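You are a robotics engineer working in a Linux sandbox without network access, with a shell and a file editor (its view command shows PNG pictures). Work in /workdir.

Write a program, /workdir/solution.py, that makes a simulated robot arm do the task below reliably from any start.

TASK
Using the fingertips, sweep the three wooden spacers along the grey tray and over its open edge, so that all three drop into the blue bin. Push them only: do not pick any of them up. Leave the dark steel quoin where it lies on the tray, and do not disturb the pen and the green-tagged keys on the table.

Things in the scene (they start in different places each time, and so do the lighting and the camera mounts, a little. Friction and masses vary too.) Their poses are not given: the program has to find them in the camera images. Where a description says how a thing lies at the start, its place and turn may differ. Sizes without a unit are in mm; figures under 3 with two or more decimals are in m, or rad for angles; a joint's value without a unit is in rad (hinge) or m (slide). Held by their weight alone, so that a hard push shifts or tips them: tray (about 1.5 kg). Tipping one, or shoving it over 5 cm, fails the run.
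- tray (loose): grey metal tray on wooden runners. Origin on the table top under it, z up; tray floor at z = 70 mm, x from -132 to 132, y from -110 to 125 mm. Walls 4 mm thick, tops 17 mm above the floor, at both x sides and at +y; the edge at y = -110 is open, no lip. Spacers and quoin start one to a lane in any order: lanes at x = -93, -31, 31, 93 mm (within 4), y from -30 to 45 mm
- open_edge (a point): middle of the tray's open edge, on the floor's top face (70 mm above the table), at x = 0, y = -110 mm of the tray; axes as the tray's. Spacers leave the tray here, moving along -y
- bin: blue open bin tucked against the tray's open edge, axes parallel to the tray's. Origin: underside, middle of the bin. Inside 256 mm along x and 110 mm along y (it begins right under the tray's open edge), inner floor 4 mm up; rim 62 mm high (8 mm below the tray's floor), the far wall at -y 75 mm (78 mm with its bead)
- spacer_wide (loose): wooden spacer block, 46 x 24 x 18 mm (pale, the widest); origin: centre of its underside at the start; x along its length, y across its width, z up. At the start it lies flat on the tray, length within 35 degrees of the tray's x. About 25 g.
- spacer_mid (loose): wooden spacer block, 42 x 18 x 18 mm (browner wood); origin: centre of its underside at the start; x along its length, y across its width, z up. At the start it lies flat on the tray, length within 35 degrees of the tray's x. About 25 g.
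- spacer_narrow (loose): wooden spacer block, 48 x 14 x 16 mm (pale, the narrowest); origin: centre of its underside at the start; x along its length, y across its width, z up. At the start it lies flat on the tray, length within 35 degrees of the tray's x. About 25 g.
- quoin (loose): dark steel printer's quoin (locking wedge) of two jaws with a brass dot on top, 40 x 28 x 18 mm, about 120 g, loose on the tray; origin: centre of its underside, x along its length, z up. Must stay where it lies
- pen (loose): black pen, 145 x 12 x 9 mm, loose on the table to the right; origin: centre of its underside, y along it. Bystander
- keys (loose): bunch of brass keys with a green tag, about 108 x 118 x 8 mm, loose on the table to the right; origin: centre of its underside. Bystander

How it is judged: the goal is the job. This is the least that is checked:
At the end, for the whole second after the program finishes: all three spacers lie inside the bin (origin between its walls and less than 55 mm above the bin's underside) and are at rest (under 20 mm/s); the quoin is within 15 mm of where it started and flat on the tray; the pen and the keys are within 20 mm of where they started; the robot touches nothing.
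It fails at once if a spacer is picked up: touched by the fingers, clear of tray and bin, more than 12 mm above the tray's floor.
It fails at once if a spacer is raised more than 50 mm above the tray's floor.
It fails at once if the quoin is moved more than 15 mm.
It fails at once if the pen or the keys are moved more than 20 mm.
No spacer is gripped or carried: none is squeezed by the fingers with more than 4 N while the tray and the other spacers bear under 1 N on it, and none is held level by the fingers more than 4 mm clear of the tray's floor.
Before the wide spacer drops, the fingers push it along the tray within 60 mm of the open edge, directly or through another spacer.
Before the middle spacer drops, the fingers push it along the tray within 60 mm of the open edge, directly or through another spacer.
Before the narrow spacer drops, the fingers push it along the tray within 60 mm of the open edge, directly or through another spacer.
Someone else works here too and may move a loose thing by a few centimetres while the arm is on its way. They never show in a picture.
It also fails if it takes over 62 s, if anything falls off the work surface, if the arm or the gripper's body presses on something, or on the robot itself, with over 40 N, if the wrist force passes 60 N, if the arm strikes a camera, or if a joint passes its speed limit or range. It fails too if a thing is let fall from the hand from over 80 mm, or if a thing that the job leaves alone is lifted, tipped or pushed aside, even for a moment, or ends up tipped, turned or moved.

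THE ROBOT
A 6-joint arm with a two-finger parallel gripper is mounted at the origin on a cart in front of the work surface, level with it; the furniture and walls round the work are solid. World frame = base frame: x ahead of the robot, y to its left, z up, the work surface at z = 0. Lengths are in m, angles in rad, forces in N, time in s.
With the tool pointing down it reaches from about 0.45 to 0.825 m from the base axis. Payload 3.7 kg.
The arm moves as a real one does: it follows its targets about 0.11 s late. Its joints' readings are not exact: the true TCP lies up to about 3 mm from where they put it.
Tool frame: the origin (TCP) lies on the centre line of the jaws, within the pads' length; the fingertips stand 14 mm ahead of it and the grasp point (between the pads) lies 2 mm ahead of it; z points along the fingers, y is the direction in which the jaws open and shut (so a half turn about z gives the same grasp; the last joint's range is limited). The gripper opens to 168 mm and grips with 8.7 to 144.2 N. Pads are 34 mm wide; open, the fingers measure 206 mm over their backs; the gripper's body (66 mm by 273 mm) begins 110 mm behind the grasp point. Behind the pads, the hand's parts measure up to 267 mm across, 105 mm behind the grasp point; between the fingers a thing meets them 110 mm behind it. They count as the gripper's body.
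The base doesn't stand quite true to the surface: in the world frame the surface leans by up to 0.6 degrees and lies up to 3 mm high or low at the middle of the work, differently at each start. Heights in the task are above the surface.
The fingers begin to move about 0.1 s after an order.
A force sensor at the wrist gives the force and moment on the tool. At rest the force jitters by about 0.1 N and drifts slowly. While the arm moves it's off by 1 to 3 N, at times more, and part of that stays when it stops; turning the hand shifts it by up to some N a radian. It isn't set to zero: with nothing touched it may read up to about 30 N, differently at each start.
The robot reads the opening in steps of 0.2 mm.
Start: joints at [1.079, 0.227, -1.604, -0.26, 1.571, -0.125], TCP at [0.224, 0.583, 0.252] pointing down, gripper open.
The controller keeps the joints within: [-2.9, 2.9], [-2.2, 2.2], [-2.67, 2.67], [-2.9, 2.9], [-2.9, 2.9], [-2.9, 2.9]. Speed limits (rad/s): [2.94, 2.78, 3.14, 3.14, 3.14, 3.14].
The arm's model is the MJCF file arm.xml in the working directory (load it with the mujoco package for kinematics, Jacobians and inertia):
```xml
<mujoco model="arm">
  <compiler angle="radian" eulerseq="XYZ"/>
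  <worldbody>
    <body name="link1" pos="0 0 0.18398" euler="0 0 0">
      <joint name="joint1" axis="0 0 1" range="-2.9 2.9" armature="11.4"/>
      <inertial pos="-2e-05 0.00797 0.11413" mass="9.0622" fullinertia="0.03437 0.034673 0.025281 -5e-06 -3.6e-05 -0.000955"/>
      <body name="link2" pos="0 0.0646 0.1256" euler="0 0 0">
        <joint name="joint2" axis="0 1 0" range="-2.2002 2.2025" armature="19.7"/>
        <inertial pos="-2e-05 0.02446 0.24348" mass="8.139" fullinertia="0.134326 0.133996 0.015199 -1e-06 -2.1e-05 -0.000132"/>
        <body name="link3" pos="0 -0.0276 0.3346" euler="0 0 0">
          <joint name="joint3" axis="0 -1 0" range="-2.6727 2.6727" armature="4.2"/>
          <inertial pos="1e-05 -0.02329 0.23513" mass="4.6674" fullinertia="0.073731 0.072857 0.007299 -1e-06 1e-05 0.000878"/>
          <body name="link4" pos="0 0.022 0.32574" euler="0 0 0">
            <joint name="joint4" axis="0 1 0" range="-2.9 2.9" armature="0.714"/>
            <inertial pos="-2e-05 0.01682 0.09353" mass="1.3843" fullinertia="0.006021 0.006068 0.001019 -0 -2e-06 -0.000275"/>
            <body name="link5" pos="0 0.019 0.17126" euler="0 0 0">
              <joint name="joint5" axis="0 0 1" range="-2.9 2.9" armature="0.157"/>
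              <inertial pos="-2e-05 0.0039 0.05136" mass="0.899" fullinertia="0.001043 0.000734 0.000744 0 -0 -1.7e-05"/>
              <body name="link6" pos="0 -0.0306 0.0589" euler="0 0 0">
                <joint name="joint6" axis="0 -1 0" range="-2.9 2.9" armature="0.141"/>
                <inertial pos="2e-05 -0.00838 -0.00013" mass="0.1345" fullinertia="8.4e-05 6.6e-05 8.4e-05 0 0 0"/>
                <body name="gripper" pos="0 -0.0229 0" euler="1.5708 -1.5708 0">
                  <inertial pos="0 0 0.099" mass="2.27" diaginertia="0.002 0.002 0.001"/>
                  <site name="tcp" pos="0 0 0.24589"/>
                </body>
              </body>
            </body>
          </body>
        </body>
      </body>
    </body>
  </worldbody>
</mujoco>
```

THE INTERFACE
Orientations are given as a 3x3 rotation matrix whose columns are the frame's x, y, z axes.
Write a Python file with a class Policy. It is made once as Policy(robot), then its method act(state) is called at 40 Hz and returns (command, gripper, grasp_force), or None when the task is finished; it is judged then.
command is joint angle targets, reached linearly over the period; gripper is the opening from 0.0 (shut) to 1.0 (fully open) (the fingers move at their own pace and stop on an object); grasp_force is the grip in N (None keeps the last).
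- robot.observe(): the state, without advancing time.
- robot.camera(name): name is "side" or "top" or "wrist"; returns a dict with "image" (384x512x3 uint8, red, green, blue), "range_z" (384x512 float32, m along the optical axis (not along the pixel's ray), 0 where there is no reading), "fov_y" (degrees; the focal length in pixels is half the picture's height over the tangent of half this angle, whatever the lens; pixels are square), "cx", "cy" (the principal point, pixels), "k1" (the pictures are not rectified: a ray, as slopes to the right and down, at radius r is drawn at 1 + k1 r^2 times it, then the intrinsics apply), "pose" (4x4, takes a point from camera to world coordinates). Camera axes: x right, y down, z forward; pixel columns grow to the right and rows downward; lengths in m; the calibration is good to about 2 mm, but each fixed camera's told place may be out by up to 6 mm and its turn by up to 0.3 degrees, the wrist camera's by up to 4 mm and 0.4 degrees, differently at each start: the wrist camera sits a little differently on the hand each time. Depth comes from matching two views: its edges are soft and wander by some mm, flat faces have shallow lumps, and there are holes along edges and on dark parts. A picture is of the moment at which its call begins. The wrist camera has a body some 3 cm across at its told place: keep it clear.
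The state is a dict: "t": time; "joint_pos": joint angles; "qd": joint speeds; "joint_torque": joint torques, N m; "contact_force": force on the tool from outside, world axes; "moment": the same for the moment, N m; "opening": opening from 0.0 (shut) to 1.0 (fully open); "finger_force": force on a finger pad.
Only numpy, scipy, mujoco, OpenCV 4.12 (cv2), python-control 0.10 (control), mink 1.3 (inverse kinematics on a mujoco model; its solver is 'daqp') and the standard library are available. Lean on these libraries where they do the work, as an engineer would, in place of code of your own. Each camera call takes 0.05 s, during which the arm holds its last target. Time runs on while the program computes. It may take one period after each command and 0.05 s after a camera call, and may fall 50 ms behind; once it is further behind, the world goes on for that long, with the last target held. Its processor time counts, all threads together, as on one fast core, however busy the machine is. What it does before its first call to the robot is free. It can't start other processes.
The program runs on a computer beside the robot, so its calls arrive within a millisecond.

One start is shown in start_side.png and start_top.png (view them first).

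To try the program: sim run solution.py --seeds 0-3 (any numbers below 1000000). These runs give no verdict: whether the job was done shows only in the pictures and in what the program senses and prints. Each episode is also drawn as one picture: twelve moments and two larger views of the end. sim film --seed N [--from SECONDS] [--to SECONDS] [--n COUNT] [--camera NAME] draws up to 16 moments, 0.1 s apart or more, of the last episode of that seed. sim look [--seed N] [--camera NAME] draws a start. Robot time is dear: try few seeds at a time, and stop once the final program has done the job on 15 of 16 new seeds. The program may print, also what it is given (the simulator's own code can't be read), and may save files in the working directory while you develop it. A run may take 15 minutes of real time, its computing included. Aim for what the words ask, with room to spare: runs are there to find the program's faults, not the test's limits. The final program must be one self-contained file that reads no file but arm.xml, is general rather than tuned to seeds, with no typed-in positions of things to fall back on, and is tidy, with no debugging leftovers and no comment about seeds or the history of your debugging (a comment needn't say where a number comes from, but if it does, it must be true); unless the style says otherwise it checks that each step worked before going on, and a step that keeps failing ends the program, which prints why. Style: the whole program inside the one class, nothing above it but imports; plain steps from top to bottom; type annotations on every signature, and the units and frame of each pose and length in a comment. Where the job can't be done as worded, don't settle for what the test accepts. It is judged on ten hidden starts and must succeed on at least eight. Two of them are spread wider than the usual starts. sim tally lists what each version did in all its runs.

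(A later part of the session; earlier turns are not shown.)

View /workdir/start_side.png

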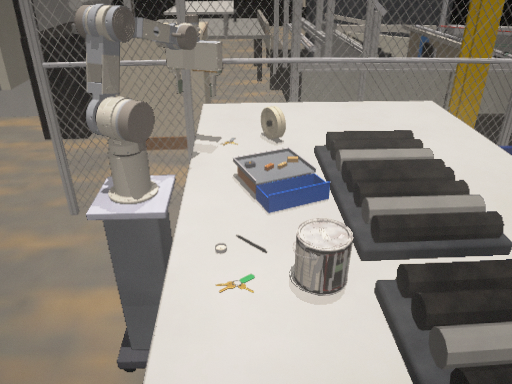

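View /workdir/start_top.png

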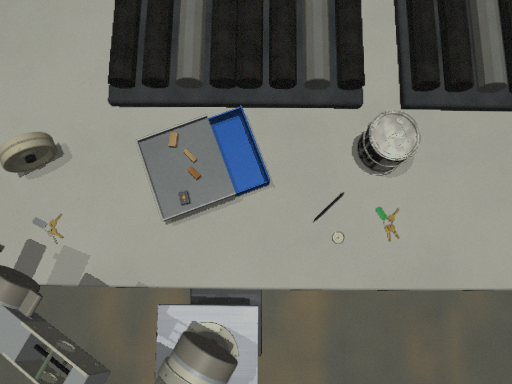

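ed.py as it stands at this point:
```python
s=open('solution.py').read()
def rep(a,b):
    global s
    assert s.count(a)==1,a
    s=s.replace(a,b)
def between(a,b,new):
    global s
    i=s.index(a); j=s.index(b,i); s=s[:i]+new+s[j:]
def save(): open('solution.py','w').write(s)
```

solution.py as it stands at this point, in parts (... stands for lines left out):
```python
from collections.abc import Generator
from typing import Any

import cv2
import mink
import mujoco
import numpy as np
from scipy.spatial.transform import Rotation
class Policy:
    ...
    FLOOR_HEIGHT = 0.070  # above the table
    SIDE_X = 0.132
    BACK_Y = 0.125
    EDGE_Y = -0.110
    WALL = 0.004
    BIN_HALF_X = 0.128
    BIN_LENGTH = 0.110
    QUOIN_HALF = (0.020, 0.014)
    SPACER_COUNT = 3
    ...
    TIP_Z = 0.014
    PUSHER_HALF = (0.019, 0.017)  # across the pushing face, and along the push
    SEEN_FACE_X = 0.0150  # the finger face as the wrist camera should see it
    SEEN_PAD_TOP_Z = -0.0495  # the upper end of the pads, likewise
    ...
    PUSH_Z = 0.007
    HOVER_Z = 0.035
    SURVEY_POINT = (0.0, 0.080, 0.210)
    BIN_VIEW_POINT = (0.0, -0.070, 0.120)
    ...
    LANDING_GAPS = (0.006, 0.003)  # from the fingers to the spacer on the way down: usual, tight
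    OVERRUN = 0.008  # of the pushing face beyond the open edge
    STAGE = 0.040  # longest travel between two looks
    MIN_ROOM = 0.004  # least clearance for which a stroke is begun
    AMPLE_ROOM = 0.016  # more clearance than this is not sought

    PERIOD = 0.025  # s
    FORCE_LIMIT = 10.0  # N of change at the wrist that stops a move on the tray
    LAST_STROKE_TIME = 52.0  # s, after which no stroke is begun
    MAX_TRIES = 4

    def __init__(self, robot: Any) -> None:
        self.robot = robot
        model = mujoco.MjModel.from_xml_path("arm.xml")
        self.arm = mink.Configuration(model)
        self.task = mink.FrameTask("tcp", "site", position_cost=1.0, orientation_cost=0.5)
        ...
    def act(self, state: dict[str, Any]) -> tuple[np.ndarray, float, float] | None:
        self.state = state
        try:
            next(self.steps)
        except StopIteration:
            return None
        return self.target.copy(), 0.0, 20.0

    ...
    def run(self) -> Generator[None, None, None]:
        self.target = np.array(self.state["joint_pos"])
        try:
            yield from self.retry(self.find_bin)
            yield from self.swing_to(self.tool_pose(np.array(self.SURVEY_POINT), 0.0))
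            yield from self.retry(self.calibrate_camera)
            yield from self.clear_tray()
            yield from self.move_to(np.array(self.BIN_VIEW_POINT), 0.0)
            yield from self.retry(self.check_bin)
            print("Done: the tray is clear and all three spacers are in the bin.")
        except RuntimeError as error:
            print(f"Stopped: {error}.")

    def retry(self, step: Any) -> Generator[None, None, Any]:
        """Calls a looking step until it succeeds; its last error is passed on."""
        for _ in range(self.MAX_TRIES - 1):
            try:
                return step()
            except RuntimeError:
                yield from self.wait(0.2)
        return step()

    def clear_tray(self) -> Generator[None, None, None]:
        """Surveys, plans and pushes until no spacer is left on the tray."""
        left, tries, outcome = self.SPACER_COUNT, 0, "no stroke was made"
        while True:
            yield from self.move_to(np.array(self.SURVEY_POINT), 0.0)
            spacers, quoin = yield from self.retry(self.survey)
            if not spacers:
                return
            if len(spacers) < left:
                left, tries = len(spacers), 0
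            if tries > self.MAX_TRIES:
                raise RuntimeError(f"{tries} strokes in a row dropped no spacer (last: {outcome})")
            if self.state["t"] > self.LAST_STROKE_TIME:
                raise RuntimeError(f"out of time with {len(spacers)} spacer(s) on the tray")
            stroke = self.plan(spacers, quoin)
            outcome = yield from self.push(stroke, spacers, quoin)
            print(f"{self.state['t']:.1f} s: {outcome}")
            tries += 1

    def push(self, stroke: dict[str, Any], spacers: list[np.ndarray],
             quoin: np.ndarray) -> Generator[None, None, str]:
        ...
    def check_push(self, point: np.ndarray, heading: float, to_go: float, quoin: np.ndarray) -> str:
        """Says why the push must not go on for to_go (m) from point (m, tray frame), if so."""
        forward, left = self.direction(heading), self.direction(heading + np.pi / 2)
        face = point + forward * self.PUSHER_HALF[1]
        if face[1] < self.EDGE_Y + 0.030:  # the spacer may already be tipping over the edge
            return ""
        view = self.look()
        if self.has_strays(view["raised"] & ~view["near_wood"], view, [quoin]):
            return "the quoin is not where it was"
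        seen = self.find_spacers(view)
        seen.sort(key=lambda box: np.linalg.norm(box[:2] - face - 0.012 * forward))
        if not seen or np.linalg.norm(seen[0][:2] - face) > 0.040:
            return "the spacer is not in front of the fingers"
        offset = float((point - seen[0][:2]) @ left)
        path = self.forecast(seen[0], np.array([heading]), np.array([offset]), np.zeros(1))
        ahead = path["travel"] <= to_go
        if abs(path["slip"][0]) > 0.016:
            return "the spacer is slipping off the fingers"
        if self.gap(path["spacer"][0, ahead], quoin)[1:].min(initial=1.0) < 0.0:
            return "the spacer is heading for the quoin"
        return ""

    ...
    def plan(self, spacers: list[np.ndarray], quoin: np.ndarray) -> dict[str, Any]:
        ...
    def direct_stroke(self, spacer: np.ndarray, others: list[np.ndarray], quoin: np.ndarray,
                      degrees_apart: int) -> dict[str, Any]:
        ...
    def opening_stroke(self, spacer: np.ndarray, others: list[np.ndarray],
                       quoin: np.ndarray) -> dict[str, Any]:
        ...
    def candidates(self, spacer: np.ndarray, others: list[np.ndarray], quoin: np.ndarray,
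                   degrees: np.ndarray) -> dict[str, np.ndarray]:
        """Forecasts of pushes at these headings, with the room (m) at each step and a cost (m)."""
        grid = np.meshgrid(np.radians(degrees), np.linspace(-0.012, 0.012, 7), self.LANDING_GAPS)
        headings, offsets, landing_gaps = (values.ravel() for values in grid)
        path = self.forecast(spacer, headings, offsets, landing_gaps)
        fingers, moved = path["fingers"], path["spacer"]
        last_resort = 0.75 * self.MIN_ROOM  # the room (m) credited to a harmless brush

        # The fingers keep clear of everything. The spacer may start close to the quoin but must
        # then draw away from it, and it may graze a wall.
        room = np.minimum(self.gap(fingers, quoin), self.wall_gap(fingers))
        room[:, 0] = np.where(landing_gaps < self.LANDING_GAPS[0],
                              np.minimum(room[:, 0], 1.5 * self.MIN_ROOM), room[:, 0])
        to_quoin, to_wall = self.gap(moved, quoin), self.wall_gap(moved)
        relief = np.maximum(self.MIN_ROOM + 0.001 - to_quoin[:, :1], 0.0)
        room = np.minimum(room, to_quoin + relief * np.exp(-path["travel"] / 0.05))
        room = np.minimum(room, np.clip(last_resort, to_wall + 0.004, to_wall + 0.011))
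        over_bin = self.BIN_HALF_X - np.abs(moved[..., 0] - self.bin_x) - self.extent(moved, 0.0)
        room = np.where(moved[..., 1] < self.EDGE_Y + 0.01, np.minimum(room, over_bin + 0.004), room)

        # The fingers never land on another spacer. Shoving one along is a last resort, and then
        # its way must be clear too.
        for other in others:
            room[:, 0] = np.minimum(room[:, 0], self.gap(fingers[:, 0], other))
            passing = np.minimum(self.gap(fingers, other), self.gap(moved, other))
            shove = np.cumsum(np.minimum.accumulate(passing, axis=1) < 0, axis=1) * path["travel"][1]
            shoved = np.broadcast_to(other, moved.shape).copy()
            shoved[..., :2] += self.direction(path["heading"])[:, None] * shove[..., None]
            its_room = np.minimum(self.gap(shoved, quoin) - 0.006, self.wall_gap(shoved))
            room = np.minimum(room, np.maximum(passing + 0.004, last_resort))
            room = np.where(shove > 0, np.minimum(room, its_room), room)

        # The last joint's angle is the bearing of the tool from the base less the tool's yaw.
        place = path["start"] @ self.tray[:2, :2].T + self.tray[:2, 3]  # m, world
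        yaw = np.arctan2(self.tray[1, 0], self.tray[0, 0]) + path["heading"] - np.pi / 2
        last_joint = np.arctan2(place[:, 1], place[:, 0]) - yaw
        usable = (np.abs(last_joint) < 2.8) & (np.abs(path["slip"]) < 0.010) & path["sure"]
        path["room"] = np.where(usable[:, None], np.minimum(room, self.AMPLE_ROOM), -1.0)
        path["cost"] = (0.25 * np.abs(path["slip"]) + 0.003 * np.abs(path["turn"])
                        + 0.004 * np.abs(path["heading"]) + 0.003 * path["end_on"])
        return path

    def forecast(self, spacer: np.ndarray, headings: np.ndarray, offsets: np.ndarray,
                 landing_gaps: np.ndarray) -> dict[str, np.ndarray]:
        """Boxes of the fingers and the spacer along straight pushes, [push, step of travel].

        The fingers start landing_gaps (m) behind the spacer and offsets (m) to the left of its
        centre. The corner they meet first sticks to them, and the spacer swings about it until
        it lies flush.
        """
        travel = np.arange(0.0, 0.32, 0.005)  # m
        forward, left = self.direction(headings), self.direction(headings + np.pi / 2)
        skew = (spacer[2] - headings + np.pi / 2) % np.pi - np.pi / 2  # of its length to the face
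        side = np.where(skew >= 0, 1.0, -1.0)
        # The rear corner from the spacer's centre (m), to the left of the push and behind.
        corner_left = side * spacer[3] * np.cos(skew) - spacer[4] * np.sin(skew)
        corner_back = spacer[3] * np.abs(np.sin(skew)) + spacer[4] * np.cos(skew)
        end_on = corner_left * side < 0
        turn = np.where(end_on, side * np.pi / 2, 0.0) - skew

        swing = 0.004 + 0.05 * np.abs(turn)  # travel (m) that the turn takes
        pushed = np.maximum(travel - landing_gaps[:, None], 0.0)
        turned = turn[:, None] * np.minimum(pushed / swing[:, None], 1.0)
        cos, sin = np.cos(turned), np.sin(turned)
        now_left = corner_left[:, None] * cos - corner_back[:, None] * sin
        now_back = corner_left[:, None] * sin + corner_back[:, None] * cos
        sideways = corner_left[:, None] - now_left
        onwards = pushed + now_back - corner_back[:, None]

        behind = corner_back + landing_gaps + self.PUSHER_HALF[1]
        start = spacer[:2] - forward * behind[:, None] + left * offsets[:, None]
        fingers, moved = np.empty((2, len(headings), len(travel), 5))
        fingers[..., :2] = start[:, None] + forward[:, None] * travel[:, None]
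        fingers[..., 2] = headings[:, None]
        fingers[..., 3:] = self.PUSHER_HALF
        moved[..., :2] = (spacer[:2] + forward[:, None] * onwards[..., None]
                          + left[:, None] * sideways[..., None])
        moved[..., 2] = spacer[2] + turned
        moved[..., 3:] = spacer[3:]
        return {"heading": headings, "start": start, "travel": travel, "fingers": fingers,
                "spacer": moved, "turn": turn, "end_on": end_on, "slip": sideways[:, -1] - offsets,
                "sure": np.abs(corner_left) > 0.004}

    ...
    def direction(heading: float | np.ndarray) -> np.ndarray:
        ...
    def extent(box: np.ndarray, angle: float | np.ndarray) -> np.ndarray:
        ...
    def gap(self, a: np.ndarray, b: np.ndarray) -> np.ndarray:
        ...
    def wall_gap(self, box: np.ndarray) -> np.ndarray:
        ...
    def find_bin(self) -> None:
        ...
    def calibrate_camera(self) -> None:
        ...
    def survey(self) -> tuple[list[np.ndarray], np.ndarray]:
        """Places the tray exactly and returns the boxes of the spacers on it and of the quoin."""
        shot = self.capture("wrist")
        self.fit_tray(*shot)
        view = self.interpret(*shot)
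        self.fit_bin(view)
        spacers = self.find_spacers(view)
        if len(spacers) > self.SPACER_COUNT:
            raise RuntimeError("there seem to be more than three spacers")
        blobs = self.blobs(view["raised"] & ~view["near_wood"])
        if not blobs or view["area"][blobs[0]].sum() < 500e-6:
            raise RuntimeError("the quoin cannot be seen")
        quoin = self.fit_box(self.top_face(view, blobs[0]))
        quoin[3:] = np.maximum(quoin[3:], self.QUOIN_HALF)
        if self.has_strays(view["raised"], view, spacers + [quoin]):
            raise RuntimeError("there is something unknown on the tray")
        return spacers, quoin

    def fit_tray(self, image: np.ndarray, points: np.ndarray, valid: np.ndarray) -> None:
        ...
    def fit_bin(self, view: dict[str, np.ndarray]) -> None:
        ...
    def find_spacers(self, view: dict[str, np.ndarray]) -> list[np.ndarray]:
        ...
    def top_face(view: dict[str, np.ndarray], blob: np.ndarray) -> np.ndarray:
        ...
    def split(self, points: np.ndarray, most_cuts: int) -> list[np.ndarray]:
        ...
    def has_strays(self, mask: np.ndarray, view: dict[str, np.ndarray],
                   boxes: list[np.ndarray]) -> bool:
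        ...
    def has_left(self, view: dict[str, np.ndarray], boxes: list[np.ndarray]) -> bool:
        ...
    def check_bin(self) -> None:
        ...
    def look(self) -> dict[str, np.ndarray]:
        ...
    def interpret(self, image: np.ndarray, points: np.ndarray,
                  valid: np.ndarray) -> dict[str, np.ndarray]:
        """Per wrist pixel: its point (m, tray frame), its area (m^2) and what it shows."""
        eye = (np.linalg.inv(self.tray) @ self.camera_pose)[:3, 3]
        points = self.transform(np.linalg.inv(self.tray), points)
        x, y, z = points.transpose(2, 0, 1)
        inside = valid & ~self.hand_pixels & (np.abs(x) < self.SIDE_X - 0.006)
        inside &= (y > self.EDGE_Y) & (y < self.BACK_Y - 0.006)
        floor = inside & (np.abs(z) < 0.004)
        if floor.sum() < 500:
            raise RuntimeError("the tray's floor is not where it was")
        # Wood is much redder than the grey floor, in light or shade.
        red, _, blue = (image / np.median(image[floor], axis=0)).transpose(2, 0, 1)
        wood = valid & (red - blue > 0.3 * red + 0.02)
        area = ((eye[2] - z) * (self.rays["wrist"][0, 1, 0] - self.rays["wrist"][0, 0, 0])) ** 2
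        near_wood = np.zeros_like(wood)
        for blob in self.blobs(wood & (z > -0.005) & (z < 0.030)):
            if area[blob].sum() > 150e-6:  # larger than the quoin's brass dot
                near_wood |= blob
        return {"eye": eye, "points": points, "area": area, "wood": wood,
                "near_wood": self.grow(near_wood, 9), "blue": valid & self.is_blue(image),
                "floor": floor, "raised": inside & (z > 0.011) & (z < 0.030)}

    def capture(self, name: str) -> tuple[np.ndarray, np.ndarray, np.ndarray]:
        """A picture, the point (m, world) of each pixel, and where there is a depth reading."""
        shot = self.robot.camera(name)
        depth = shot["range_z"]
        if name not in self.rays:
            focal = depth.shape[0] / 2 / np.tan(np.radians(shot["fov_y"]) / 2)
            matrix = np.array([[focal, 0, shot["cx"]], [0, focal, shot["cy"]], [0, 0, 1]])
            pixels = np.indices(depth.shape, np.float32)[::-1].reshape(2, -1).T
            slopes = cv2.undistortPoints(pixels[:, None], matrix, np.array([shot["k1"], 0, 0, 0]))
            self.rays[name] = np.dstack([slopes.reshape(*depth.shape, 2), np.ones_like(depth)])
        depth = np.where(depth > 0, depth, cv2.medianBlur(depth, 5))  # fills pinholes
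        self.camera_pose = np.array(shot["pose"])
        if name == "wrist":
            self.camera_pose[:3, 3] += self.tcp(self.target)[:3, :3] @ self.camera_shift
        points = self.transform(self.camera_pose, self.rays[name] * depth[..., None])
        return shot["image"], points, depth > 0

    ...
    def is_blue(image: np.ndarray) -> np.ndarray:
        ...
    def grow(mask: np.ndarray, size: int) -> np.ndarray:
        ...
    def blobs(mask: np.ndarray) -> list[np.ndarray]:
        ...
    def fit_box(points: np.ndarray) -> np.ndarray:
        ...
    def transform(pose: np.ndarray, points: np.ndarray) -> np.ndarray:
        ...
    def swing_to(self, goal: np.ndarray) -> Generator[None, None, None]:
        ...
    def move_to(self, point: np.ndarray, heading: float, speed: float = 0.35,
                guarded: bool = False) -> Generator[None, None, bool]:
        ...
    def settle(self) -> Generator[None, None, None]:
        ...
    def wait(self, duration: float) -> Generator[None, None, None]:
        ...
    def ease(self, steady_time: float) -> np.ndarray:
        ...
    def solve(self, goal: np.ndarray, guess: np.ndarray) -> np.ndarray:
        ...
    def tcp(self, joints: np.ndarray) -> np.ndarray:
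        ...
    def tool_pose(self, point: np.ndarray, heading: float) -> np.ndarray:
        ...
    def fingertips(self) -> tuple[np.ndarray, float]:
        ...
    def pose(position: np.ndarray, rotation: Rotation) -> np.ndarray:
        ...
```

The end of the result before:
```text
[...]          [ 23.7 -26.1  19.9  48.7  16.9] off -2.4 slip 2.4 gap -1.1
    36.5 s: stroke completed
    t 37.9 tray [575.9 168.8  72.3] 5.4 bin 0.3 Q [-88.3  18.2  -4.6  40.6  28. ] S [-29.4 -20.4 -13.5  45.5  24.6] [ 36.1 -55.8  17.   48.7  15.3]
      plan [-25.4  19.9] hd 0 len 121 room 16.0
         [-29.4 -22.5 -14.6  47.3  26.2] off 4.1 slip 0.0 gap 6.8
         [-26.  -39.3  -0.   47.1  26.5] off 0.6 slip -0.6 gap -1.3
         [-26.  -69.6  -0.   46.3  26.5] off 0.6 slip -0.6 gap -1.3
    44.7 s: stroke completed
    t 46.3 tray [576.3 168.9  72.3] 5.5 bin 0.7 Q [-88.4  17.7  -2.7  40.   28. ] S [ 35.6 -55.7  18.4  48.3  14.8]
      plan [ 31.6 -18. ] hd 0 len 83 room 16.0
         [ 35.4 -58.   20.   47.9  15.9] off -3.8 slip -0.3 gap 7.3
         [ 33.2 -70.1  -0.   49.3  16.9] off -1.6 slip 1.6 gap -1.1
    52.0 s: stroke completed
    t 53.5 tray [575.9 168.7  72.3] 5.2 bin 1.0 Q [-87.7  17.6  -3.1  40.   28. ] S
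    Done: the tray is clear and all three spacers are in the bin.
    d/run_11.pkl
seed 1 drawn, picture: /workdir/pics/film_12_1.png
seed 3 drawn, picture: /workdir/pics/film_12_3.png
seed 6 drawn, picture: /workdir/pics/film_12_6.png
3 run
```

```bash
cd /workdir; python - <<'E'
from ed import *
rep("last_resort = 0.75 * self.MIN_ROOM","last_resort = 1.1 * self.MIN_ROOM")
rep("self.gap(shoved, quoin) - 0.006, self.wall_gap(shoved))","self.gap(shoved, quoin) - veer, self.wall_gap(shoved) + 0.004)")
rep("            its_room =","            veer = np.minimum(0.004 + 0.5 * shove, 0.020)  # m that it may stray sideways\n            its_room =")
rep('''        swing = 0.004''','''        # A large turn is certain only if the corner lands well on the face.
        on_face = np.abs(corner_left - offsets) < self.PUSHER_HALF[0] - 0.004
        sure = (np.abs(corner_left) > 0.004) & (on_face | (np.abs(turn) < 0.5))

        swing = 0.004''')
rep('''"slip": sideways[:, -1] - offsets,
                "sure": np.abs(corner_left) > 0.004}''','''"sure": sure,
                "slip": sideways[:, -1] - offsets}''')
rep('''        near_wood = np.zeros_like(wood)''','''        on_spacer = np.zeros_like(wood)''')
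rep('''near_wood |= blob''','''on_spacer |= blob''')
between('        return {"eye": eye','    def capture','''        return {"eye": eye, "points": points, "area": area, "wood": wood, "spacer": on_spacer,
                "floor": floor, "raised": inside & (z > 0.011) & (z < 0.030),
                "blue": valid & self.is_blue(image)}

''')
rep('''self.has_strays(view["raised"] & ~view["near_wood"], view, [quoin])''','''self.has_strays(view["raised"] & ~self.grow(view["spacer"], 9), view, [quoin])''')
rep('''self.blobs(view["raised"] & ~view["near_wood"])''','''self.blobs(view["raised"] & ~self.grow(view["spacer"], 5))''')
rep('''    LAST_STROKE_TIME = 52.0  # s, after which no stroke is begun
''','''    LAST_STROKE_TIME = 55.0  # s, after which no stroke is begun
    DEADLINE = 61.0  # s
''')
rep('''        self.state = state
''','''        self.state = state
        if state["t"] > self.DEADLINE:
            print("Stopped: out of time.")
            return None
''')
save()
E
cat > mg.py <<'E'
import pickle,numpy as np,cv2,sys
from solution import Policy
class P(Policy):
    def has_strays(s,mask,view,boxes):
        sp=np.pad(view["points"][mask][:, :2], ((0, 0), (0, 3)))
        o=np.all([s.gap(sp,b)>0.004 for b in boxes],axis=0); s.a=view['area'][mask][o].sum()*1e6; return s.a>50
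for fn in sys.argv[1:]:
  log,fl=pickle.load(open(fn,'rb'))
  class R:
    k=0
    def camera(s,n): return log[s.k][1]
  r=R(); p=P(r)
  def at(k): r.k=k; p.state=log[k][2]; p.target=log[k][3]
  at(0); p.find_bin(); at(1); p.calibrate_camera(); o=[]
  for k in range(2,len(log)):
    at(k); z=p.fingertips()[0][2]
    if z>.18:
        sp,q=p.survey(); v=p.look(); b=p.blobs(v['raised']&~p.grow(v['spacer'],5))[0]
        im=log[k][1]['image']/np.median(log[k][1]['image'][v['floor']],axis=0); c=(im[...,0]-im[...,2]-.02)/np.maximum(im[...,0],.01)
        top=v['spacer']&v['raised']
        o.append('|S %.0f q%.0f w%.2f f%.2f'%(p.a,v['area'][b].sum()*1e6,np.percentile(c[top],5) if top.any() else 9,np.percentile(c[v['floor']],98)))
    elif z>.1: pass
    elif z>.02: v=p.look(); p.has_strays(v['raised'],v,sp+[q]); o.append('H %.0f %d'%(p.a,p.has_left(v,sp+[q])))
    else: v=p.look(); p.has_strays(v['raised']&~p.grow(v['spacer'],9),v,[q]); o.append('%.0f'%p.a)
  print(fn,*o)
E
export OMP_NUM_THREADS=1; python stress.py 0 300 > s0 & python stress.py 0.045 400 >s1 & python mg.py d/run_[45679].pkl d/run_1[01].pkl; wait; tail -n 3 s0; tail -n 1 s1
```

```text
d/run_4.pkl |S 0 q1138 w0.38 f-0.01 H 0 0 0 0 1 |S 0 q1230 w0.38 f-0.01 H 0 0 0 0 0 0 |S 0 q1180 w0.40 f-0.01 H 0 0 1 1 2 2 |S 0 q1200 w9.00 f-0.01
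d/run_5.pkl |S 0 q1083 w0.42 f-0.01 H 5 0 0 0 2 0 |S 0 q1114 w0.44 f-0.01 H 0 0 1 2 1 0 |S 0 q1166 w0.42 f-0.01 H 0 0 0 0 0 0 |S 0 q1143 w9.00 f-0.01
d/run_6.pkl |S 0 q1096 w0.39 f-0.00 H 7 0 0 3 0 |S 0 q1112 w0.38 f-0.01 H 1 0 4 3 0 |S 0 q1099 w0.38 f-0.01 H 0 0 0 0 0 0 |S 0 q1067 w9.00 f-0.01
d/run_7.pkl |S 0 q1044 w0.39 f-0.01 H 0 0 0 0 0 0 |S 0 q1068 w0.38 f-0.01 H 0 0 0 0 0 |S 0 q1093 w0.36 f-0.00 H 0 0 3 4 0 |S 0 q1101 w9.00 f-0.00
d/run_9.pkl |S 0 q1175 w0.41 f0.00 H 7 0 6 8 |S 0 q1184 w0.40 f0.01 H 0 0 1 2 |S 0 q1198 w0.41 f-0.00 H 6 0 |S 0 q1173 w0.40 f-0.00 H 9 0 0 3 13 |S 0 q1181 w0.43 f-0.01
d/run_10.pkl |S 0 q1148 w0.38 f-0.01 H 0 0 0 |S 0 q1251 w0.40 f-0.01 H 0 0 0 0 1 |S 0 q1209 w0.38 f-0.01 H 0 0 |S 0 q1236 w0.37 f-0.01 H 0 0 0 0 16 0 |S 0 q1223 w0.39 f-0.01 H 0 0 1 3 2 2 |S 0 q1205 w9.00 f-0.01
d/run_11.pkl |S 0 q1097 w0.38 f-0.01 H 0 0 0 0 |S 0 q1164 w0.37 f-0.01 H 5 0 2 5 0 |S 0 q1112 w0.37 f-0.01 H 0 0 |S 0 q1141 w0.37 f-0.01 H 6 0 0 |S 0 q1159 w0.37 f-0.01 H 1 0 1 0 |S 0 q1163 w0.37 f-0.01 H 0 0 0 0 0 |S 0 q1114 w0.37 f-0.01 H 2 0 2 0 |S 0 q1129 w9.00 f-0.01
fails 0 300 [  0   0   0 300] room [ 8. 10. 11. 13. 14.] tmax 0.1970994472503662
fails 13 400 [  0   0  13 351  34   2] room [ 3.  4.  4.  6. 11.] tmax 0.8513658046722412
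```

```bash
cd /workdir; python - <<'E'
import pickle,numpy as np,glob
for fn in sorted(glob.glob('d/run*')):
    log,_=pickle.load(open(fn,'rb')); c=log[2][1]; im=c['image'].astype(float); fl=np.median(im[50:190,200:320].reshape(-1,3),0); im/=fl
    ch=(im[...,0]-im[...,2]-.02)/np.maximum(im[...,0],.01); print(fn,fl,np.percentile(ch[215:240,236:276],[50,90,99]).round(2))
E
python - <<'E'
from ed import *
rep('''        left, tries, outcome = self.SPACER_COUNT, 0, "no stroke was made"
''','''        left, tries, outcome = self.SPACER_COUNT, 0, "no stroke was made"
        quoin_places = []  # at each survey (m, world)
''')
rep('''            if not spacers:
                return
''','''            quoin_places.append(self.tray[:3, :2] @ quoin[:2] + self.tray[:3, 3])
            if not spacers:
                moved = np.linalg.norm(quoin_places[-1] - quoin_places[0])  # m
                print(f"The tray is clear; the quoin is {moved * 1000:.1f} mm from where first seen.")
                return
''')
rep('"Done: the tray is clear and all three spacers are in the bin."','"Done: all three spacers are in the bin."')
rep("step: Any)","step: Callable[[], Any])")
rep("import Generator","import Callable, Generator")
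save()
E
cat solution.py; awk 'length>101' solution.py
```

```text
d/run_1.pkl [156. 161. 162.] [0.02 0.09 0.1 ]
d/run_10.pkl [155. 161. 161.] [0.02 0.09 0.1 ]
d/run_11.pkl [119. 128. 132.] [0.06 0.12 0.12]
d/run_2.pkl [113. 115. 118.] [0.08 0.15 0.15]
d/run_3.pkl [119. 128. 128.] [0.06 0.11 0.13]
d/run_4.pkl [155. 161. 161.] [0.02 0.09 0.1 ]
d/run_5.pkl [119. 128. 128.] [0.06 0.11 0.13]
d/run_6.pkl [141. 145. 149.] [0.02 0.08 0.08]
d/run_7.pkl [135. 137. 141.] [0.05 0.11 0.12]
d/run_8.pkl [140. 145. 149.] [0.03 0.08 0.08]
d/run_9.pkl [113. 114. 117.] [0.07 0.14 0.14]
from collections.abc import Callable, Generator
from typing import Any

import cv2
import mink
import mujoco
import numpy as np
from scipy.spatial.transform import Rotation


class Policy:
    """Sweeps the spacers off the tray, one at a time, with the flat side of the shut fingers.

    The side used is the one facing the wrist camera (tool +x), so the spacer stays in view.

    Lengths are in m, angles in rad, times in s and forces in N throughout.
    World frame: the robot's base. Tool frame: at the TCP, z along the fingers.
    Tray frame: the tray's axes, but with z = 0 on the top face of its floor.
    A "box" is a footprint in the tray frame: (x, y, yaw, half length, half width).
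    A "heading" is a direction in the tray frame, counterclockwise from -y (towards the bin).
    """

    # Tray and bin (m, tray frame).
    FLOOR_HEIGHT = 0.070  # above the table
    SIDE_X = 0.132
    BACK_Y = 0.125
    EDGE_Y = -0.110
    WALL = 0.004
    BIN_HALF_X = 0.128
    BIN_LENGTH = 0.110
    QUOIN_HALF = (0.020, 0.014)
    SPACER_COUNT = 3

    # Shut fingers (m, tool frame).
    TIP_Z = 0.014
    PUSHER_HALF = (0.019, 0.017)  # across the pushing face, and along the push
    SEEN_FACE_X = 0.0150  # the finger face as the wrist camera should see it
    SEEN_PAD_TOP_Z = -0.0495  # the upper end of the pads, likewise

    # Fingertip heights and places (m, tray frame).
    PUSH_Z = 0.007
    HOVER_Z = 0.035
    SURVEY_POINT = (0.0, 0.080, 0.210)
    BIN_VIEW_POINT = (0.0, -0.070, 0.120)

    # Strokes (m, tray frame).
    LANDING_GAPS = (0.006, 0.003)  # from the fingers to the spacer on the way down: usual, tight
    OVERRUN = 0.008  # of the pushing face beyond the open edge
    STAGE = 0.040  # longest travel between two looks
    MIN_ROOM = 0.004  # least clearance for which a stroke is begun
    AMPLE_ROOM = 0.016  # more clearance than this is not sought

    PERIOD = 0.025  # s
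    FORCE_LIMIT = 10.0  # N of change at the wrist that stops a move on the tray
    LAST_STROKE_TIME = 55.0  # s, after which no stroke is begun
    DEADLINE = 61.0  # s
    MAX_TRIES = 4

    def __init__(self, robot: Any) -> None:
        self.robot = robot
        model = mujoco.MjModel.from_xml_path("arm.xml")
        self.arm = mink.Configuration(model)
        self.task = mink.FrameTask("tcp", "site", position_cost=1.0, orientation_cost=0.5)
        self.limits = [mink.ConfigurationLimit(model)]
        self.state: dict[str, Any] = {}
        self.target = np.zeros(6)  # joint angles last commanded (rad)
        self.tray = np.eye(4)  # pose of the tray frame in the world (m)
        self.bin_x = 0.0  # middle of the bin (m, tray frame)
        self.camera_pose = np.eye(4)  # of the last picture taken (m, world)
        self.camera_shift = np.zeros(3)  # correction to the wrist camera's place (m, tool frame)
        self.hand_pixels = np.zeros((384, 512), bool)  # the hand in the wrist picture
        self.rays: dict[str, np.ndarray] = {}
        self.steps = self.run()

    def act(self, state: dict[str, Any]) -> tuple[np.ndarray, float, float] | None:
        self.state = state
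        if state["t"] > self.DEADLINE:
            print("Stopped: out of time.")
            return None
        try:
            next(self.steps)
        except StopIteration:
            return None
        return self.target.copy(), 0.0, 20.0

    # ---------------------------------------------------------------- the job

    def run(self) -> Generator[None, None, None]:
        self.target = np.array(self.state["joint_pos"])
        try:
            yield from self.retry(self.find_bin)
            yield from self.swing_to(self.tool_pose(np.array(self.SURVEY_POINT), 0.0))
            yield from self.retry(self.calibrate_camera)
            yield from self.clear_tray()
            yield from self.move_to(np.array(self.BIN_VIEW_POINT), 0.0)
            yield from self.retry(self.check_bin)
            print("Done: all three spacers are in the bin.")
        except RuntimeError as error:
            print(f"Stopped: {error}.")

    def retry(self, step: Callable[[], Any]) -> Generator[None, None, Any]:
        """Calls a looking step until it succeeds; its last error is passed on."""
        for _ in range(self.MAX_TRIES - 1):
            try:
                return step()
            except RuntimeError:
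                yield from self.wait(0.2)
        return step()

    def clear_tray(self) -> Generator[None, None, None]:
        """Surveys, plans and pushes until no spacer is left on the tray."""
        left, tries, outcome = self.SPACER_COUNT, 0, "no stroke was made"
        quoin_places = []  # at each survey (m, world)
        while True:
            yield from self.move_to(np.array(self.SURVEY_POINT), 0.0)
            spacers, quoin = yield from self.retry(self.survey)
            quoin_places.append(self.tray[:3, :2] @ quoin[:2] + self.tray[:3, 3])
            if not spacers:
                moved = np.linalg.norm(quoin_places[-1] - quoin_places[0])  # m
                print(f"The tray is clear; the quoin is {moved * 1000:.1f} mm from where first seen.")
                return
            if len(spacers) < left:
                left, tries = len(spacers), 0
            if tries > self.MAX_TRIES:
                raise RuntimeError(f"{tries} strokes in a row dropped no spacer (last: {outcome})")
            if self.state["t"] > self.LAST_STROKE_TIME:
                raise RuntimeError(f"out of time with {len(spacers)} spacer(s) on the tray")
            stroke = self.plan(spacers, quoin)
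            outcome = yield from self.push(stroke, spacers, quoin)
            print(f"{self.state['t']:.1f} s: {outcome}")
            tries += 1

    def push(self, stroke: dict[str, Any], spacers: list[np.ndarray],
             quoin: np.ndarray) -> Generator[None, None, str]:
        """Makes one stroke, ends with the fingers above the tray, and says how it went."""
        heading = stroke["heading"]
        forward = self.direction(heading)
        point = stroke["start"]  # middle of the fingertips (m, tray frame x, y)

        # Hover over the landing place and make sure that nothing has been moved meanwhile.
        yield from self.move_to(np.append(point, self.HOVER_Z), heading)
        view = self.look()
        blocks = spacers + [quoin]
        if self.has_strays(view["raised"], view, blocks) or self.has_left(view, blocks):
            return "something was moved, looking again"

        # Land behind the spacer, then push in stages with a look after each.
        trouble = ""
        if not (yield from self.move_to(np.append(point, self.PUSH_Z), heading, 0.05, True)):
            trouble = "the fingers met something on the way down"
        stages = int(np.ceil(stroke["length"] / self.STAGE))
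        for stage in range(stages):
            to_go = stroke["length"] * (1 - stage / stages)  # m
            trouble = trouble or self.check_push(point, heading, to_go, quoin)
            if trouble:
                break
            point = point + forward * stroke["length"] / stages
            speed = 0.09 if stage < stages - 1 else 0.06  # m/s; gently over the edge
            if not (yield from self.move_to(np.append(point, self.PUSH_Z), heading, speed, True)):
                trouble = "the push met resistance"

        # Let go of the spacer before rising, so that the fingers do not drag it upwards.
        point = self.fingertips()[0][:2] - 0.003 * forward
        yield from self.move_to(np.append(point, self.PUSH_Z + 0.001), heading, 0.05)
        yield from self.move_to(np.append(point, self.HOVER_Z), heading)
        return trouble or "stroke completed"

    def check_push(self, point: np.ndarray, heading: float, to_go: float, quoin: np.ndarray) -> str:
        """Says why the push must not go on for to_go (m) from point (m, tray frame), if so."""
        forward, left = self.direction(heading), self.direction(heading + np.pi / 2)
        face = point + forward * self.PUSHER_HALF[1]
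        if face[1] < self.EDGE_Y + 0.030:  # the spacer may already be tipping over the edge
            return ""
        view = self.look()
        if self.has_strays(view["raised"] & ~self.grow(view["spacer"], 9), view, [quoin]):
            return "the quoin is not where it was"
        seen = self.find_spacers(view)
        seen.sort(key=lambda box: np.linalg.norm(box[:2] - face - 0.012 * forward))
        if not seen or np.linalg.norm(seen[0][:2] - face) > 0.040:
            return "the spacer is not in front of the fingers"
        offset = float((point - seen[0][:2]) @ left)
        path = self.forecast(seen[0], np.array([heading]), np.array([offset]), np.zeros(1))
        ahead = path["travel"] <= to_go
        if abs(path["slip"][0]) > 0.016:
            return "the spacer is slipping off the fingers"
        if self.gap(path["spacer"][0, ahead], quoin)[1:].min(initial=1.0) < 0.0:
            return "the spacer is heading for the quoin"
        return ""

    # ---------------------------------------------------------------- planning

    def plan(self, spacers: list[np.ndarray], quoin: np.ndarray) -> dict[str, Any]:
        """The roomiest stroke into the bin, or failing that a short one that opens the way."""
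        cases = [(box, spacers[:i] + spacers[i + 1:]) for i, box in enumerate(spacers)]
        strokes = [self.direct_stroke(box, others, quoin, 3) for box, others in cases]
        if max(stroke["room"] for stroke in strokes) < self.MIN_ROOM:
            strokes += [self.opening_stroke(box, others, quoin) for box, others in cases]
        strokes = [stroke for stroke in strokes if stroke["room"] >= self.MIN_ROOM / 2]
        if not strokes:
            raise RuntimeError("no spacer can be pushed without striking the quoin or a wall")
        return max(strokes, key=lambda stroke: stroke["score"])

    def direct_stroke(self, spacer: np.ndarray, others: list[np.ndarray], quoin: np.ndarray,
                      degrees_apart: int) -> dict[str, Any]:
        """The best straight stroke that takes this spacer (a box) over the open edge."""
        path = self.candidates(spacer, others, quoin, np.arange(-45, 46, degrees_apart))
        face_y = path["start"][:, 1] - self.PUSHER_HALF[1] * np.cos(path["heading"])
        length = (face_y - self.EDGE_Y + self.OVERRUN) / np.cos(path["heading"])  # m
        room = np.where(path["travel"] <= length[:, None], path["room"], np.inf).min(axis=1)
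        score = room - path["cost"]
        best = int(np.argmax(score))
        return {"start": path["start"][best], "heading": path["heading"][best],
                "length": length[best], "room": room[best], "score": score[best]}

    def opening_stroke(self, spacer: np.ndarray, others: list[np.ndarray],
                       quoin: np.ndarray) -> dict[str, Any]:
        """The best short stroke after which this spacer (a box) has a straight way out."""
        path = self.candidates(spacer, others, quoin, np.arange(-110, 111, 5))
        room_so_far = np.minimum.accumulate(path["room"], axis=1)
        best = {"room": -np.inf, "score": -np.inf}
        for length in (0.025, 0.045, 0.070):  # m
            step = int(np.searchsorted(path["travel"], length))
            rooms = room_so_far[:, step]
            # Try the best sideways offset of each heading.
            for heading in np.unique(path["heading"][rooms >= self.MIN_ROOM / 2]):
                i = int(np.argmax(np.where(path["heading"] == heading, rooms, -np.inf)))
                then = self.direct_stroke(path["spacer"][i, step], others, quoin, 9)
                room = min(rooms[i], then["room"])
                score = room + 0.2 * (rooms[i] + then["score"] - path["cost"][i] - self.AMPLE_ROOM)
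                if score > best["score"]:
                    best = {"start": path["start"][i], "heading": heading, "length": length,
                            "room": room, "score": score}
        return best

    def candidates(self, spacer: np.ndarray, others: list[np.ndarray], quoin: np.ndarray,
                   degrees: np.ndarray) -> dict[str, np.ndarray]:
        """Forecasts of pushes at these headings, with the room (m) at each step and a cost (m)."""
        grid = np.meshgrid(np.radians(degrees), np.linspace(-0.012, 0.012, 7), self.LANDING_GAPS)
        headings, offsets, landing_gaps = (values.ravel() for values in grid)
        path = self.forecast(spacer, headings, offsets, landing_gaps)
        fingers, moved = path["fingers"], path["spacer"]
        last_resort = 1.1 * self.MIN_ROOM  # the room (m) credited to a harmless brush

        # The fingers keep clear of everything. The spacer may start close to the quoin but must
        # then draw away from it, and it may graze a wall.
        room = np.minimum(self.gap(fingers, quoin), self.wall_gap(fingers))
        room[:, 0] = np.where(landing_gaps < self.LANDING_GAPS[0],
                              np.minimum(room[:, 0], 1.5 * self.MIN_ROOM), room[:, 0])
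        to_quoin, to_wall = self.gap(moved, quoin), self.wall_gap(moved)
        relief = np.maximum(self.MIN_ROOM + 0.001 - to_quoin[:, :1], 0.0)
        room = np.minimum(room, to_quoin + relief * np.exp(-path["travel"] / 0.05))
        room = np.minimum(room, np.clip(last_resort, to_wall + 0.004, to_wall + 0.011))
        over_bin = self.BIN_HALF_X - np.abs(moved[..., 0] - self.bin_x) - self.extent(moved, 0.0)
        room = np.where(moved[..., 1] < self.EDGE_Y + 0.01, np.minimum(room, over_bin + 0.004), room)

        # The fingers never land on another spacer. Shoving one along is a last resort, and then
        # its way must be clear too.
        for other in others:
            room[:, 0] = np.minimum(room[:, 0], self.gap(fingers[:, 0], other))
            passing = np.minimum(self.gap(fingers, other), self.gap(moved, other))
            shove = np.cumsum(np.minimum.accumulate(passing, axis=1) < 0, axis=1) * path["travel"][1]
            shoved = np.broadcast_to(other, moved.shape).copy()
            shoved[..., :2] += self.direction(path["heading"])[:, None] * shove[..., None]
            veer = np.minimum(0.004 + 0.5 * shove, 0.020)  # m that it may stray sideways
            its_room = np.minimum(self.gap(shoved, quoin) - veer, self.wall_gap(shoved) + 0.004)
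            room = np.minimum(room, np.maximum(passing + 0.004, last_resort))
            room = np.where(shove > 0, np.minimum(room, its_room), room)

        # The last joint's angle is the bearing of the tool from the base less the tool's yaw.
< truncated lines 281-414 >
...self.blobs(view["raised"] & ~self.grow(view["spacer"], 5))
        if not blobs or view["area"][blobs[0]].sum() < 500e-6:
            raise RuntimeError("the quoin cannot be seen")
        quoin = self.fit_box(self.top_face(view, blobs[0]))
        quoin[3:] = np.maximum(quoin[3:], self.QUOIN_HALF)
        if self.has_strays(view["raised"], view, spacers + [quoin]):
            raise RuntimeError("there is something unknown on the tray")
        return spacers, quoin

    def fit_tray(self, image: np.ndarray, points: np.ndarray, valid: np.ndarray) -> None:
        """Fits the tray frame to the floor and the wall tops among the points (m, world)."""
        local = self.transform(np.linalg.inv(self.tray), points)
        near = valid & ~self.hand_pixels & ~self.is_blue(image)
        near &= (np.abs(local[..., 0]) < 0.19) & (np.abs(local[..., 1]) < 0.18)
        blobs = self.blobs(near & (np.abs(local[..., 2] - 0.008) < 0.022))
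        if not blobs or blobs[0].sum() < 10000:
            raise RuntimeError("the wrist camera does not show the tray")
        cloud = local[blobs[0]]
        design = np.column_stack([cloud[:, :2], np.ones(len(cloud))])
        height = cloud[:, 2] - np.median(cloud[:, 2])  # m above the floor
        for band in (0.006, 0.003, 0.002):  # m
            floor = np.abs(height) < band
            plane = np.linalg.lstsq(design[floor][::5], cloud[floor, 2][::5], rcond=None)[0]
            height = cloud[:, 2] - design @ plane

        raised = cloud[height > 0.011, :2]
        x, y, yaw, half_x, half_y = self.fit_box(raised)
        if abs(half_x - self.SIDE_X - self.WALL) > 0.006 or not 0.09 < half_y < 0.126:
            raise RuntimeError("the tray's walls are not all in view")
        yaw = (yaw + np.pi / 2) % np.pi - np.pi / 2
        # The back wall's outline is smeared outwards, so go by the bulk of its points instead.
        behind = ([x, y] - raised) @ self.direction(yaw)  # m from the middle of the walls
        back = np.median(behind[behind > half_y - 0.015])
        origin = [x, y] + self.direction(yaw) * (self.BACK_Y + self.WALL / 4 - back)
        lean = Rotation.from_rotvec([plane[1], -plane[0], 0.0])
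        self.tray = self.tray @ self.pose(np.append(origin, plane @ np.append(origin, 1.0)),
                                          lean * Rotation.from_euler("z", yaw))

    def fit_bin(self, view: dict[str, np.ndarray]) -> None:
        """Finds where the bin lies along the open edge, should the tray have been shifted."""
        x, y, z = view["points"].transpose(2, 0, 1)  # m, tray frame
        rim = view["blue"] & (np.abs(z + 0.012) < 0.008) & (np.abs(x) < 0.2) & (y < self.EDGE_Y)
        if rim.sum() > 20:
            left, right = np.quantile(x[rim], [0.1, 0.9])
            if abs((right - left) / 2 - self.BIN_HALF_X) < 0.008:
                self.bin_x = (left + right) / 2

    def find_spacers(self, view: dict[str, np.ndarray]) -> list[np.ndarray]:
        """Boxes of the spacers on the tray's floor."""
        x, y, z = view["points"].transpose(2, 0, 1)  # m, tray frame
        tops = view["wood"] & (z > 0.010) & (z < 0.030)
        tops &= (np.abs(x) < self.SIDE_X + 0.002) & (y > self.EDGE_Y - 0.03) & (y < self.BACK_Y)
        border = np.array([0.0, 0.0, 0.0, 0.001, 0.001])  # m lost to the soft edges of the depth
        return [box + border for blob in self.blobs(tops) if view["area"][blob].sum() > 250e-6
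                for box in self.split(self.top_face(view, blob), self.SPACER_COUNT - 1)]

    @staticmethod
    def top_face(view: dict[str, np.ndarray], blob: np.ndarray) -> np.ndarray:
        """Points (m, tray frame x, y) of a block's top, with the depth noise taken out."""
        points = view["points"][blob]
        height = np.median(points[:, 2])
        sight = points[points[:, 2] > height - 0.003] - view["eye"]
        return view["eye"][:2] + sight[:, :2] * (height - view["eye"][2]) / sight[:, 2:]

    def split(self, points: np.ndarray, most_cuts: int) -> list[np.ndarray]:
        """Boxes for a patch of wood (m, tray frame x, y), cut up if it is too big for one spacer."""
        box = self.fit_box(points)
        if (box[3] < 0.029 and box[4] < 0.0155) or most_cuts == 0 or len(points) < 100:
            return [box]
        cuts = []
        for heading in np.radians(np.arange(0, 180, 10)):
            along = points @ self.direction(heading)
            for level in np.quantile(along, np.linspace(0.25, 0.75, 11)):
                parts = [points[along <= level], points[along > level]]
                cuts.append((sum(np.prod(self.fit_box(part)[3:]) for part in parts), parts))
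        parts = min(cuts, key=lambda cut: cut[0])[1]
        return [box for part in parts for box in self.split(part, most_cuts - 1)]

    def has_strays(self, mask: np.ndarray, view: dict[str, np.ndarray],
                   boxes: list[np.ndarray]) -> bool:
        """Whether a sizeable part of the masked points lies outside all of the boxes."""
        specks = np.pad(view["points"][mask][:, :2], ((0, 0), (0, 3)))  # boxes of no size
        outside = np.all([self.gap(specks, box) > 0.004 for box in boxes], axis=0)
        return bool(view["area"][mask][outside].sum() > 50e-6)  # m^2

    def has_left(self, view: dict[str, np.ndarray], boxes: list[np.ndarray]) -> bool:
        """Whether bare floor shows where one of the boxes should be."""
        specks = np.pad(view["points"][view["floor"]][::4, :2], ((0, 0), (0, 3)))
        within = np.any([self.gap(specks, box) < -0.003 for box in boxes], axis=0)
        return bool(4 * view["area"][view["floor"]][::4][within].sum() > 50e-6)  # m^2

    def check_bin(self) -> None:
        """Counts the spacers in the bin."""
        view = self.look()
        x, y, z = view["points"].transpose(2, 0, 1)  # m, tray frame
        inside = view["wood"] & (z < -0.010) & (np.abs(x - self.bin_x) < self.BIN_HALF_X + 0.004)
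        inside &= (y < self.EDGE_Y + 0.004) & (y > self.EDGE_Y - self.BIN_LENGTH - 0.004)
        count = sum(len(self.split(view["points"][blob][:, :2], self.SPACER_COUNT - 1))
                    for blob in self.blobs(inside) if view["area"][blob].sum() > 150e-6)
        if count < self.SPACER_COUNT:
            raise RuntimeError(f"the tray is clear but only {count} spacer(s) show in the bin")

    def look(self) -> dict[str, np.ndarray]:
        return self.interpret(*self.capture("wrist"))

    def interpret(self, image: np.ndarray, points: np.ndarray,
                  valid: np.ndarray) -> dict[str, np.ndarray]:
        """Per wrist pixel: its point (m, tray frame), its area (m^2) and what it shows."""
        eye = (np.linalg.inv(self.tray) @ self.camera_pose)[:3, 3]
        points = self.transform(np.linalg.inv(self.tray), points)
        x, y, z = points.transpose(2, 0, 1)
        inside = valid & ~self.hand_pixels & (np.abs(x) < self.SIDE_X - 0.006)
        inside &= (y > self.EDGE_Y) & (y < self.BACK_Y - 0.006)
        floor = inside & (np.abs(z) < 0.004)
        if floor.sum() < 500:
            raise RuntimeError("the tray's floor is not where it was")
        # Wood is much redder than the grey floor, in light or shade.
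        red, _, blue = (image / np.median(image[floor], axis=0)).transpose(2, 0, 1)
        wood = valid & (red - blue > 0.3 * red + 0.02)
        area = ((eye[2] - z) * (self.rays["wrist"][0, 1, 0] - self.rays["wrist"][0, 0, 0])) ** 2
        on_spacer = np.zeros_like(wood)
        for blob in self.blobs(wood & (z > -0.005) & (z < 0.030)):
            if area[blob].sum() > 150e-6:  # larger than the quoin's brass dot
                on_spacer |= blob
        return {"eye": eye, "points": points, "area": area, "wood": wood, "spacer": on_spacer,
                "floor": floor, "raised": inside & (z > 0.011) & (z < 0.030),
                "blue": valid & self.is_blue(image)}

    def capture(self, name: str) -> tuple[np.ndarray, np.ndarray, np.ndarray]:
        """A picture, the point (m, world) of each pixel, and where there is a depth reading."""
        shot = self.robot.camera(name)
        depth = shot["range_z"]
        if name not in self.rays:
            focal = depth.shape[0] / 2 / np.tan(np.radians(shot["fov_y"]) / 2)
            matrix = np.array([[focal, 0, shot["cx"]], [0, focal, shot["cy"]], [0, 0, 1]])
            pixels = np.indices(depth.shape, np.float32)[::-1].reshape(2, -1).T
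            slopes = cv2.undistortPoints(pixels[:, None], matrix, np.array([shot["k1"], 0, 0, 0]))
            self.rays[name] = np.dstack([slopes.reshape(*depth.shape, 2), np.ones_like(depth)])
        depth = np.where(depth > 0, depth, cv2.medianBlur(depth, 5))  # fills pinholes
        self.camera_pose = np.array(shot["pose"])
        if name == "wrist":
            self.camera_pose[:3, 3] += self.tcp(self.target)[:3, :3] @ self.camera_shift
        points = self.transform(self.camera_pose, self.rays[name] * depth[..., None])
        return shot["image"], points, depth > 0

    @staticmethod
    def is_blue(image: np.ndarray) -> np.ndarray:
        hsv = cv2.cvtColor(image, cv2.COLOR_RGB2HSV)
        return cv2.inRange(hsv, (95, 110, 20), (130, 255, 255)) > 0

    @staticmethod
    def grow(mask: np.ndarray, size: int) -> np.ndarray:
        return cv2.dilate(mask.astype(np.uint8), np.ones((size, size), np.uint8)) > 0

    @staticmethod
    def blobs(mask: np.ndarray) -> list[np.ndarray]:
        """Masks of the connected patches, largest first, without specks and threads."""
        opened = cv2.morphologyEx(mask.astype(np.uint8), cv2.MORPH_OPEN, np.ones((3, 3), np.uint8))
        _, labels, stats, _ = cv2.connectedComponentsWithStats(opened, connectivity=4)
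        sizes = stats[1:, cv2.CC_STAT_AREA]
        return [labels == i + 1 for i in np.argsort(-sizes) if sizes[i] >= 30]

    @staticmethod
    def fit_box(points: np.ndarray) -> np.ndarray:
        """The smallest box round points (m, x and y), in their frame."""
        (x, y), (a, b), degrees = cv2.minAreaRect(points.astype(np.float32))
        yaw = np.radians(degrees if a >= b else degrees + 90)
        return np.array([x, y, yaw, max(a, b) / 2, min(a, b) / 2])

    @staticmethod
    def transform(pose: np.ndarray, points: np.ndarray) -> np.ndarray:
        return cv2.transform(points, pose[:3])

    # ---------------------------------------------------------------- moving

    def swing_to(self, goal: np.ndarray) -> Generator[None, None, None]:
        """Moves the TCP to a pose (m, world) along a straight line in joint space."""
        start = self.target
        # The hand's turn is settled first, so that the solver goes the way the last joint allows.
        guess = start.copy()
        guess[0] = np.arctan2(goal[1, 3], goal[0, 3])
        guess[5] = (guess[0] - np.arctan2(goal[1, 0], goal[0, 0]) + np.pi) % (2 * np.pi) - np.pi
        end = self.solve(goal, np.clip(guess, -2.8, 2.8))
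        for share in self.ease(max(np.abs(end - start).max() / 1.4, 1.0)):
            self.target = start + share * (end - start)
            yield
        yield from self.settle()

    def move_to(self, point: np.ndarray, heading: float, speed: float = 0.35,
                guarded: bool = False) -> Generator[None, None, bool]:
        """Moves the fingertips straight to a point (m, tray frame) at a peak speed (m/s).

        A guarded move stops where it is and returns False if the wrist force changes much.
        """
        start, start_heading = self.fingertips()
        rest_force = np.array(self.state["contact_force"])
        steady_time = max(np.linalg.norm(point - start) / speed, abs(heading - start_heading) / 1.2)
        for share in self.ease(steady_time):
            if guarded and np.linalg.norm(self.state["contact_force"] - rest_force) > self.FORCE_LIMIT:
                self.target = np.array(self.state["joint_pos"])
                return False
            goal = self.tool_pose(start + share * (point - start),
                                  start_heading + share * (heading - start_heading))
            self.target = self.solve(goal, self.target)
            yield
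        yield from self.settle()
        return True

    def settle(self) -> Generator[None, None, None]:
        """Waits until the arm has caught up with its target."""
        yield from self.wait(0.15)
        for _ in range(40):
            if np.abs(self.state["joint_pos"] - self.target).max() < 0.001:
                return
            yield
        raise RuntimeError("the arm does not reach its target")

    def wait(self, duration: float) -> Generator[None, None, None]:
        for _ in range(round(duration / self.PERIOD)):
            yield

    def ease(self, steady_time: float) -> np.ndarray:
        """Shares of the way, per period, of a smooth move that takes steady_time at peak speed."""
        count = max(int(np.ceil(steady_time * np.pi / 2 / self.PERIOD)), 8)
        return (1 - np.cos(np.pi * np.arange(1, count + 1) / count)) / 2

    def solve(self, goal: np.ndarray, guess: np.ndarray) -> np.ndarray:
        """Joint angles (rad) near the guess that put the TCP at a pose (m, world)."""
        self.arm.update(guess)
        self.task.set_target(mink.SE3.from_matrix(goal))
        for _ in range(60):
            if np.linalg.norm(self.task.compute_error(self.arm)) < 5e-5:
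                return self.arm.q.copy()
            step = mink.solve_ik(self.arm, [self.task], 1.0, "daqp", 1e-6, limits=self.limits)
            self.arm.integrate_inplace(step / max(1.0, np.abs(step).max() / 0.3), 1.0)
        raise RuntimeError("a place over the tray is out of the arm's reach")

    def tcp(self, joints: np.ndarray) -> np.ndarray:
        """Pose (m, world) of the TCP at these joint angles (rad)."""
        self.arm.update(np.asarray(joints))
        return self.arm.get_transform_frame_to_world("tcp", "site").as_matrix()

    def tool_pose(self, point: np.ndarray, heading: float) -> np.ndarray:
        """TCP pose (m, world) with the fingertips at a point (m, tray frame), facing a heading."""
        down = Rotation.from_euler("xz", [np.pi, heading - np.pi / 2])
        return self.tray @ self.pose(point + [0.0, 0.0, self.TIP_Z], down)

    def fingertips(self) -> tuple[np.ndarray, float]:
        """The commanded point (m, tray frame) and heading of the fingertips."""
        tool = np.linalg.inv(self.tray) @ self.tcp(self.target)
        return tool[:3, 3] + self.TIP_Z * tool[:3, 2], float(np.arctan2(tool[0, 0], -tool[1, 0]))

    @staticmethod
    def pose(position: np.ndarray, rotation: Rotation) -> np.ndarray:
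        """The 4x4 pose with this position (m) and rotation, in the frame they are given in."""
        matrix = np.eye(4)
        matrix[:3, :3], matrix[:3, 3] = rotation.as_matrix(), position
        return matrix
                print(f"The tray is clear; the quoin is {moved * 1000:.1f} mm from where first seen.")
            if guarded and np.linalg.norm(self.state["contact_force"] - rest_force) > self.FORCE_LIMIT:
```

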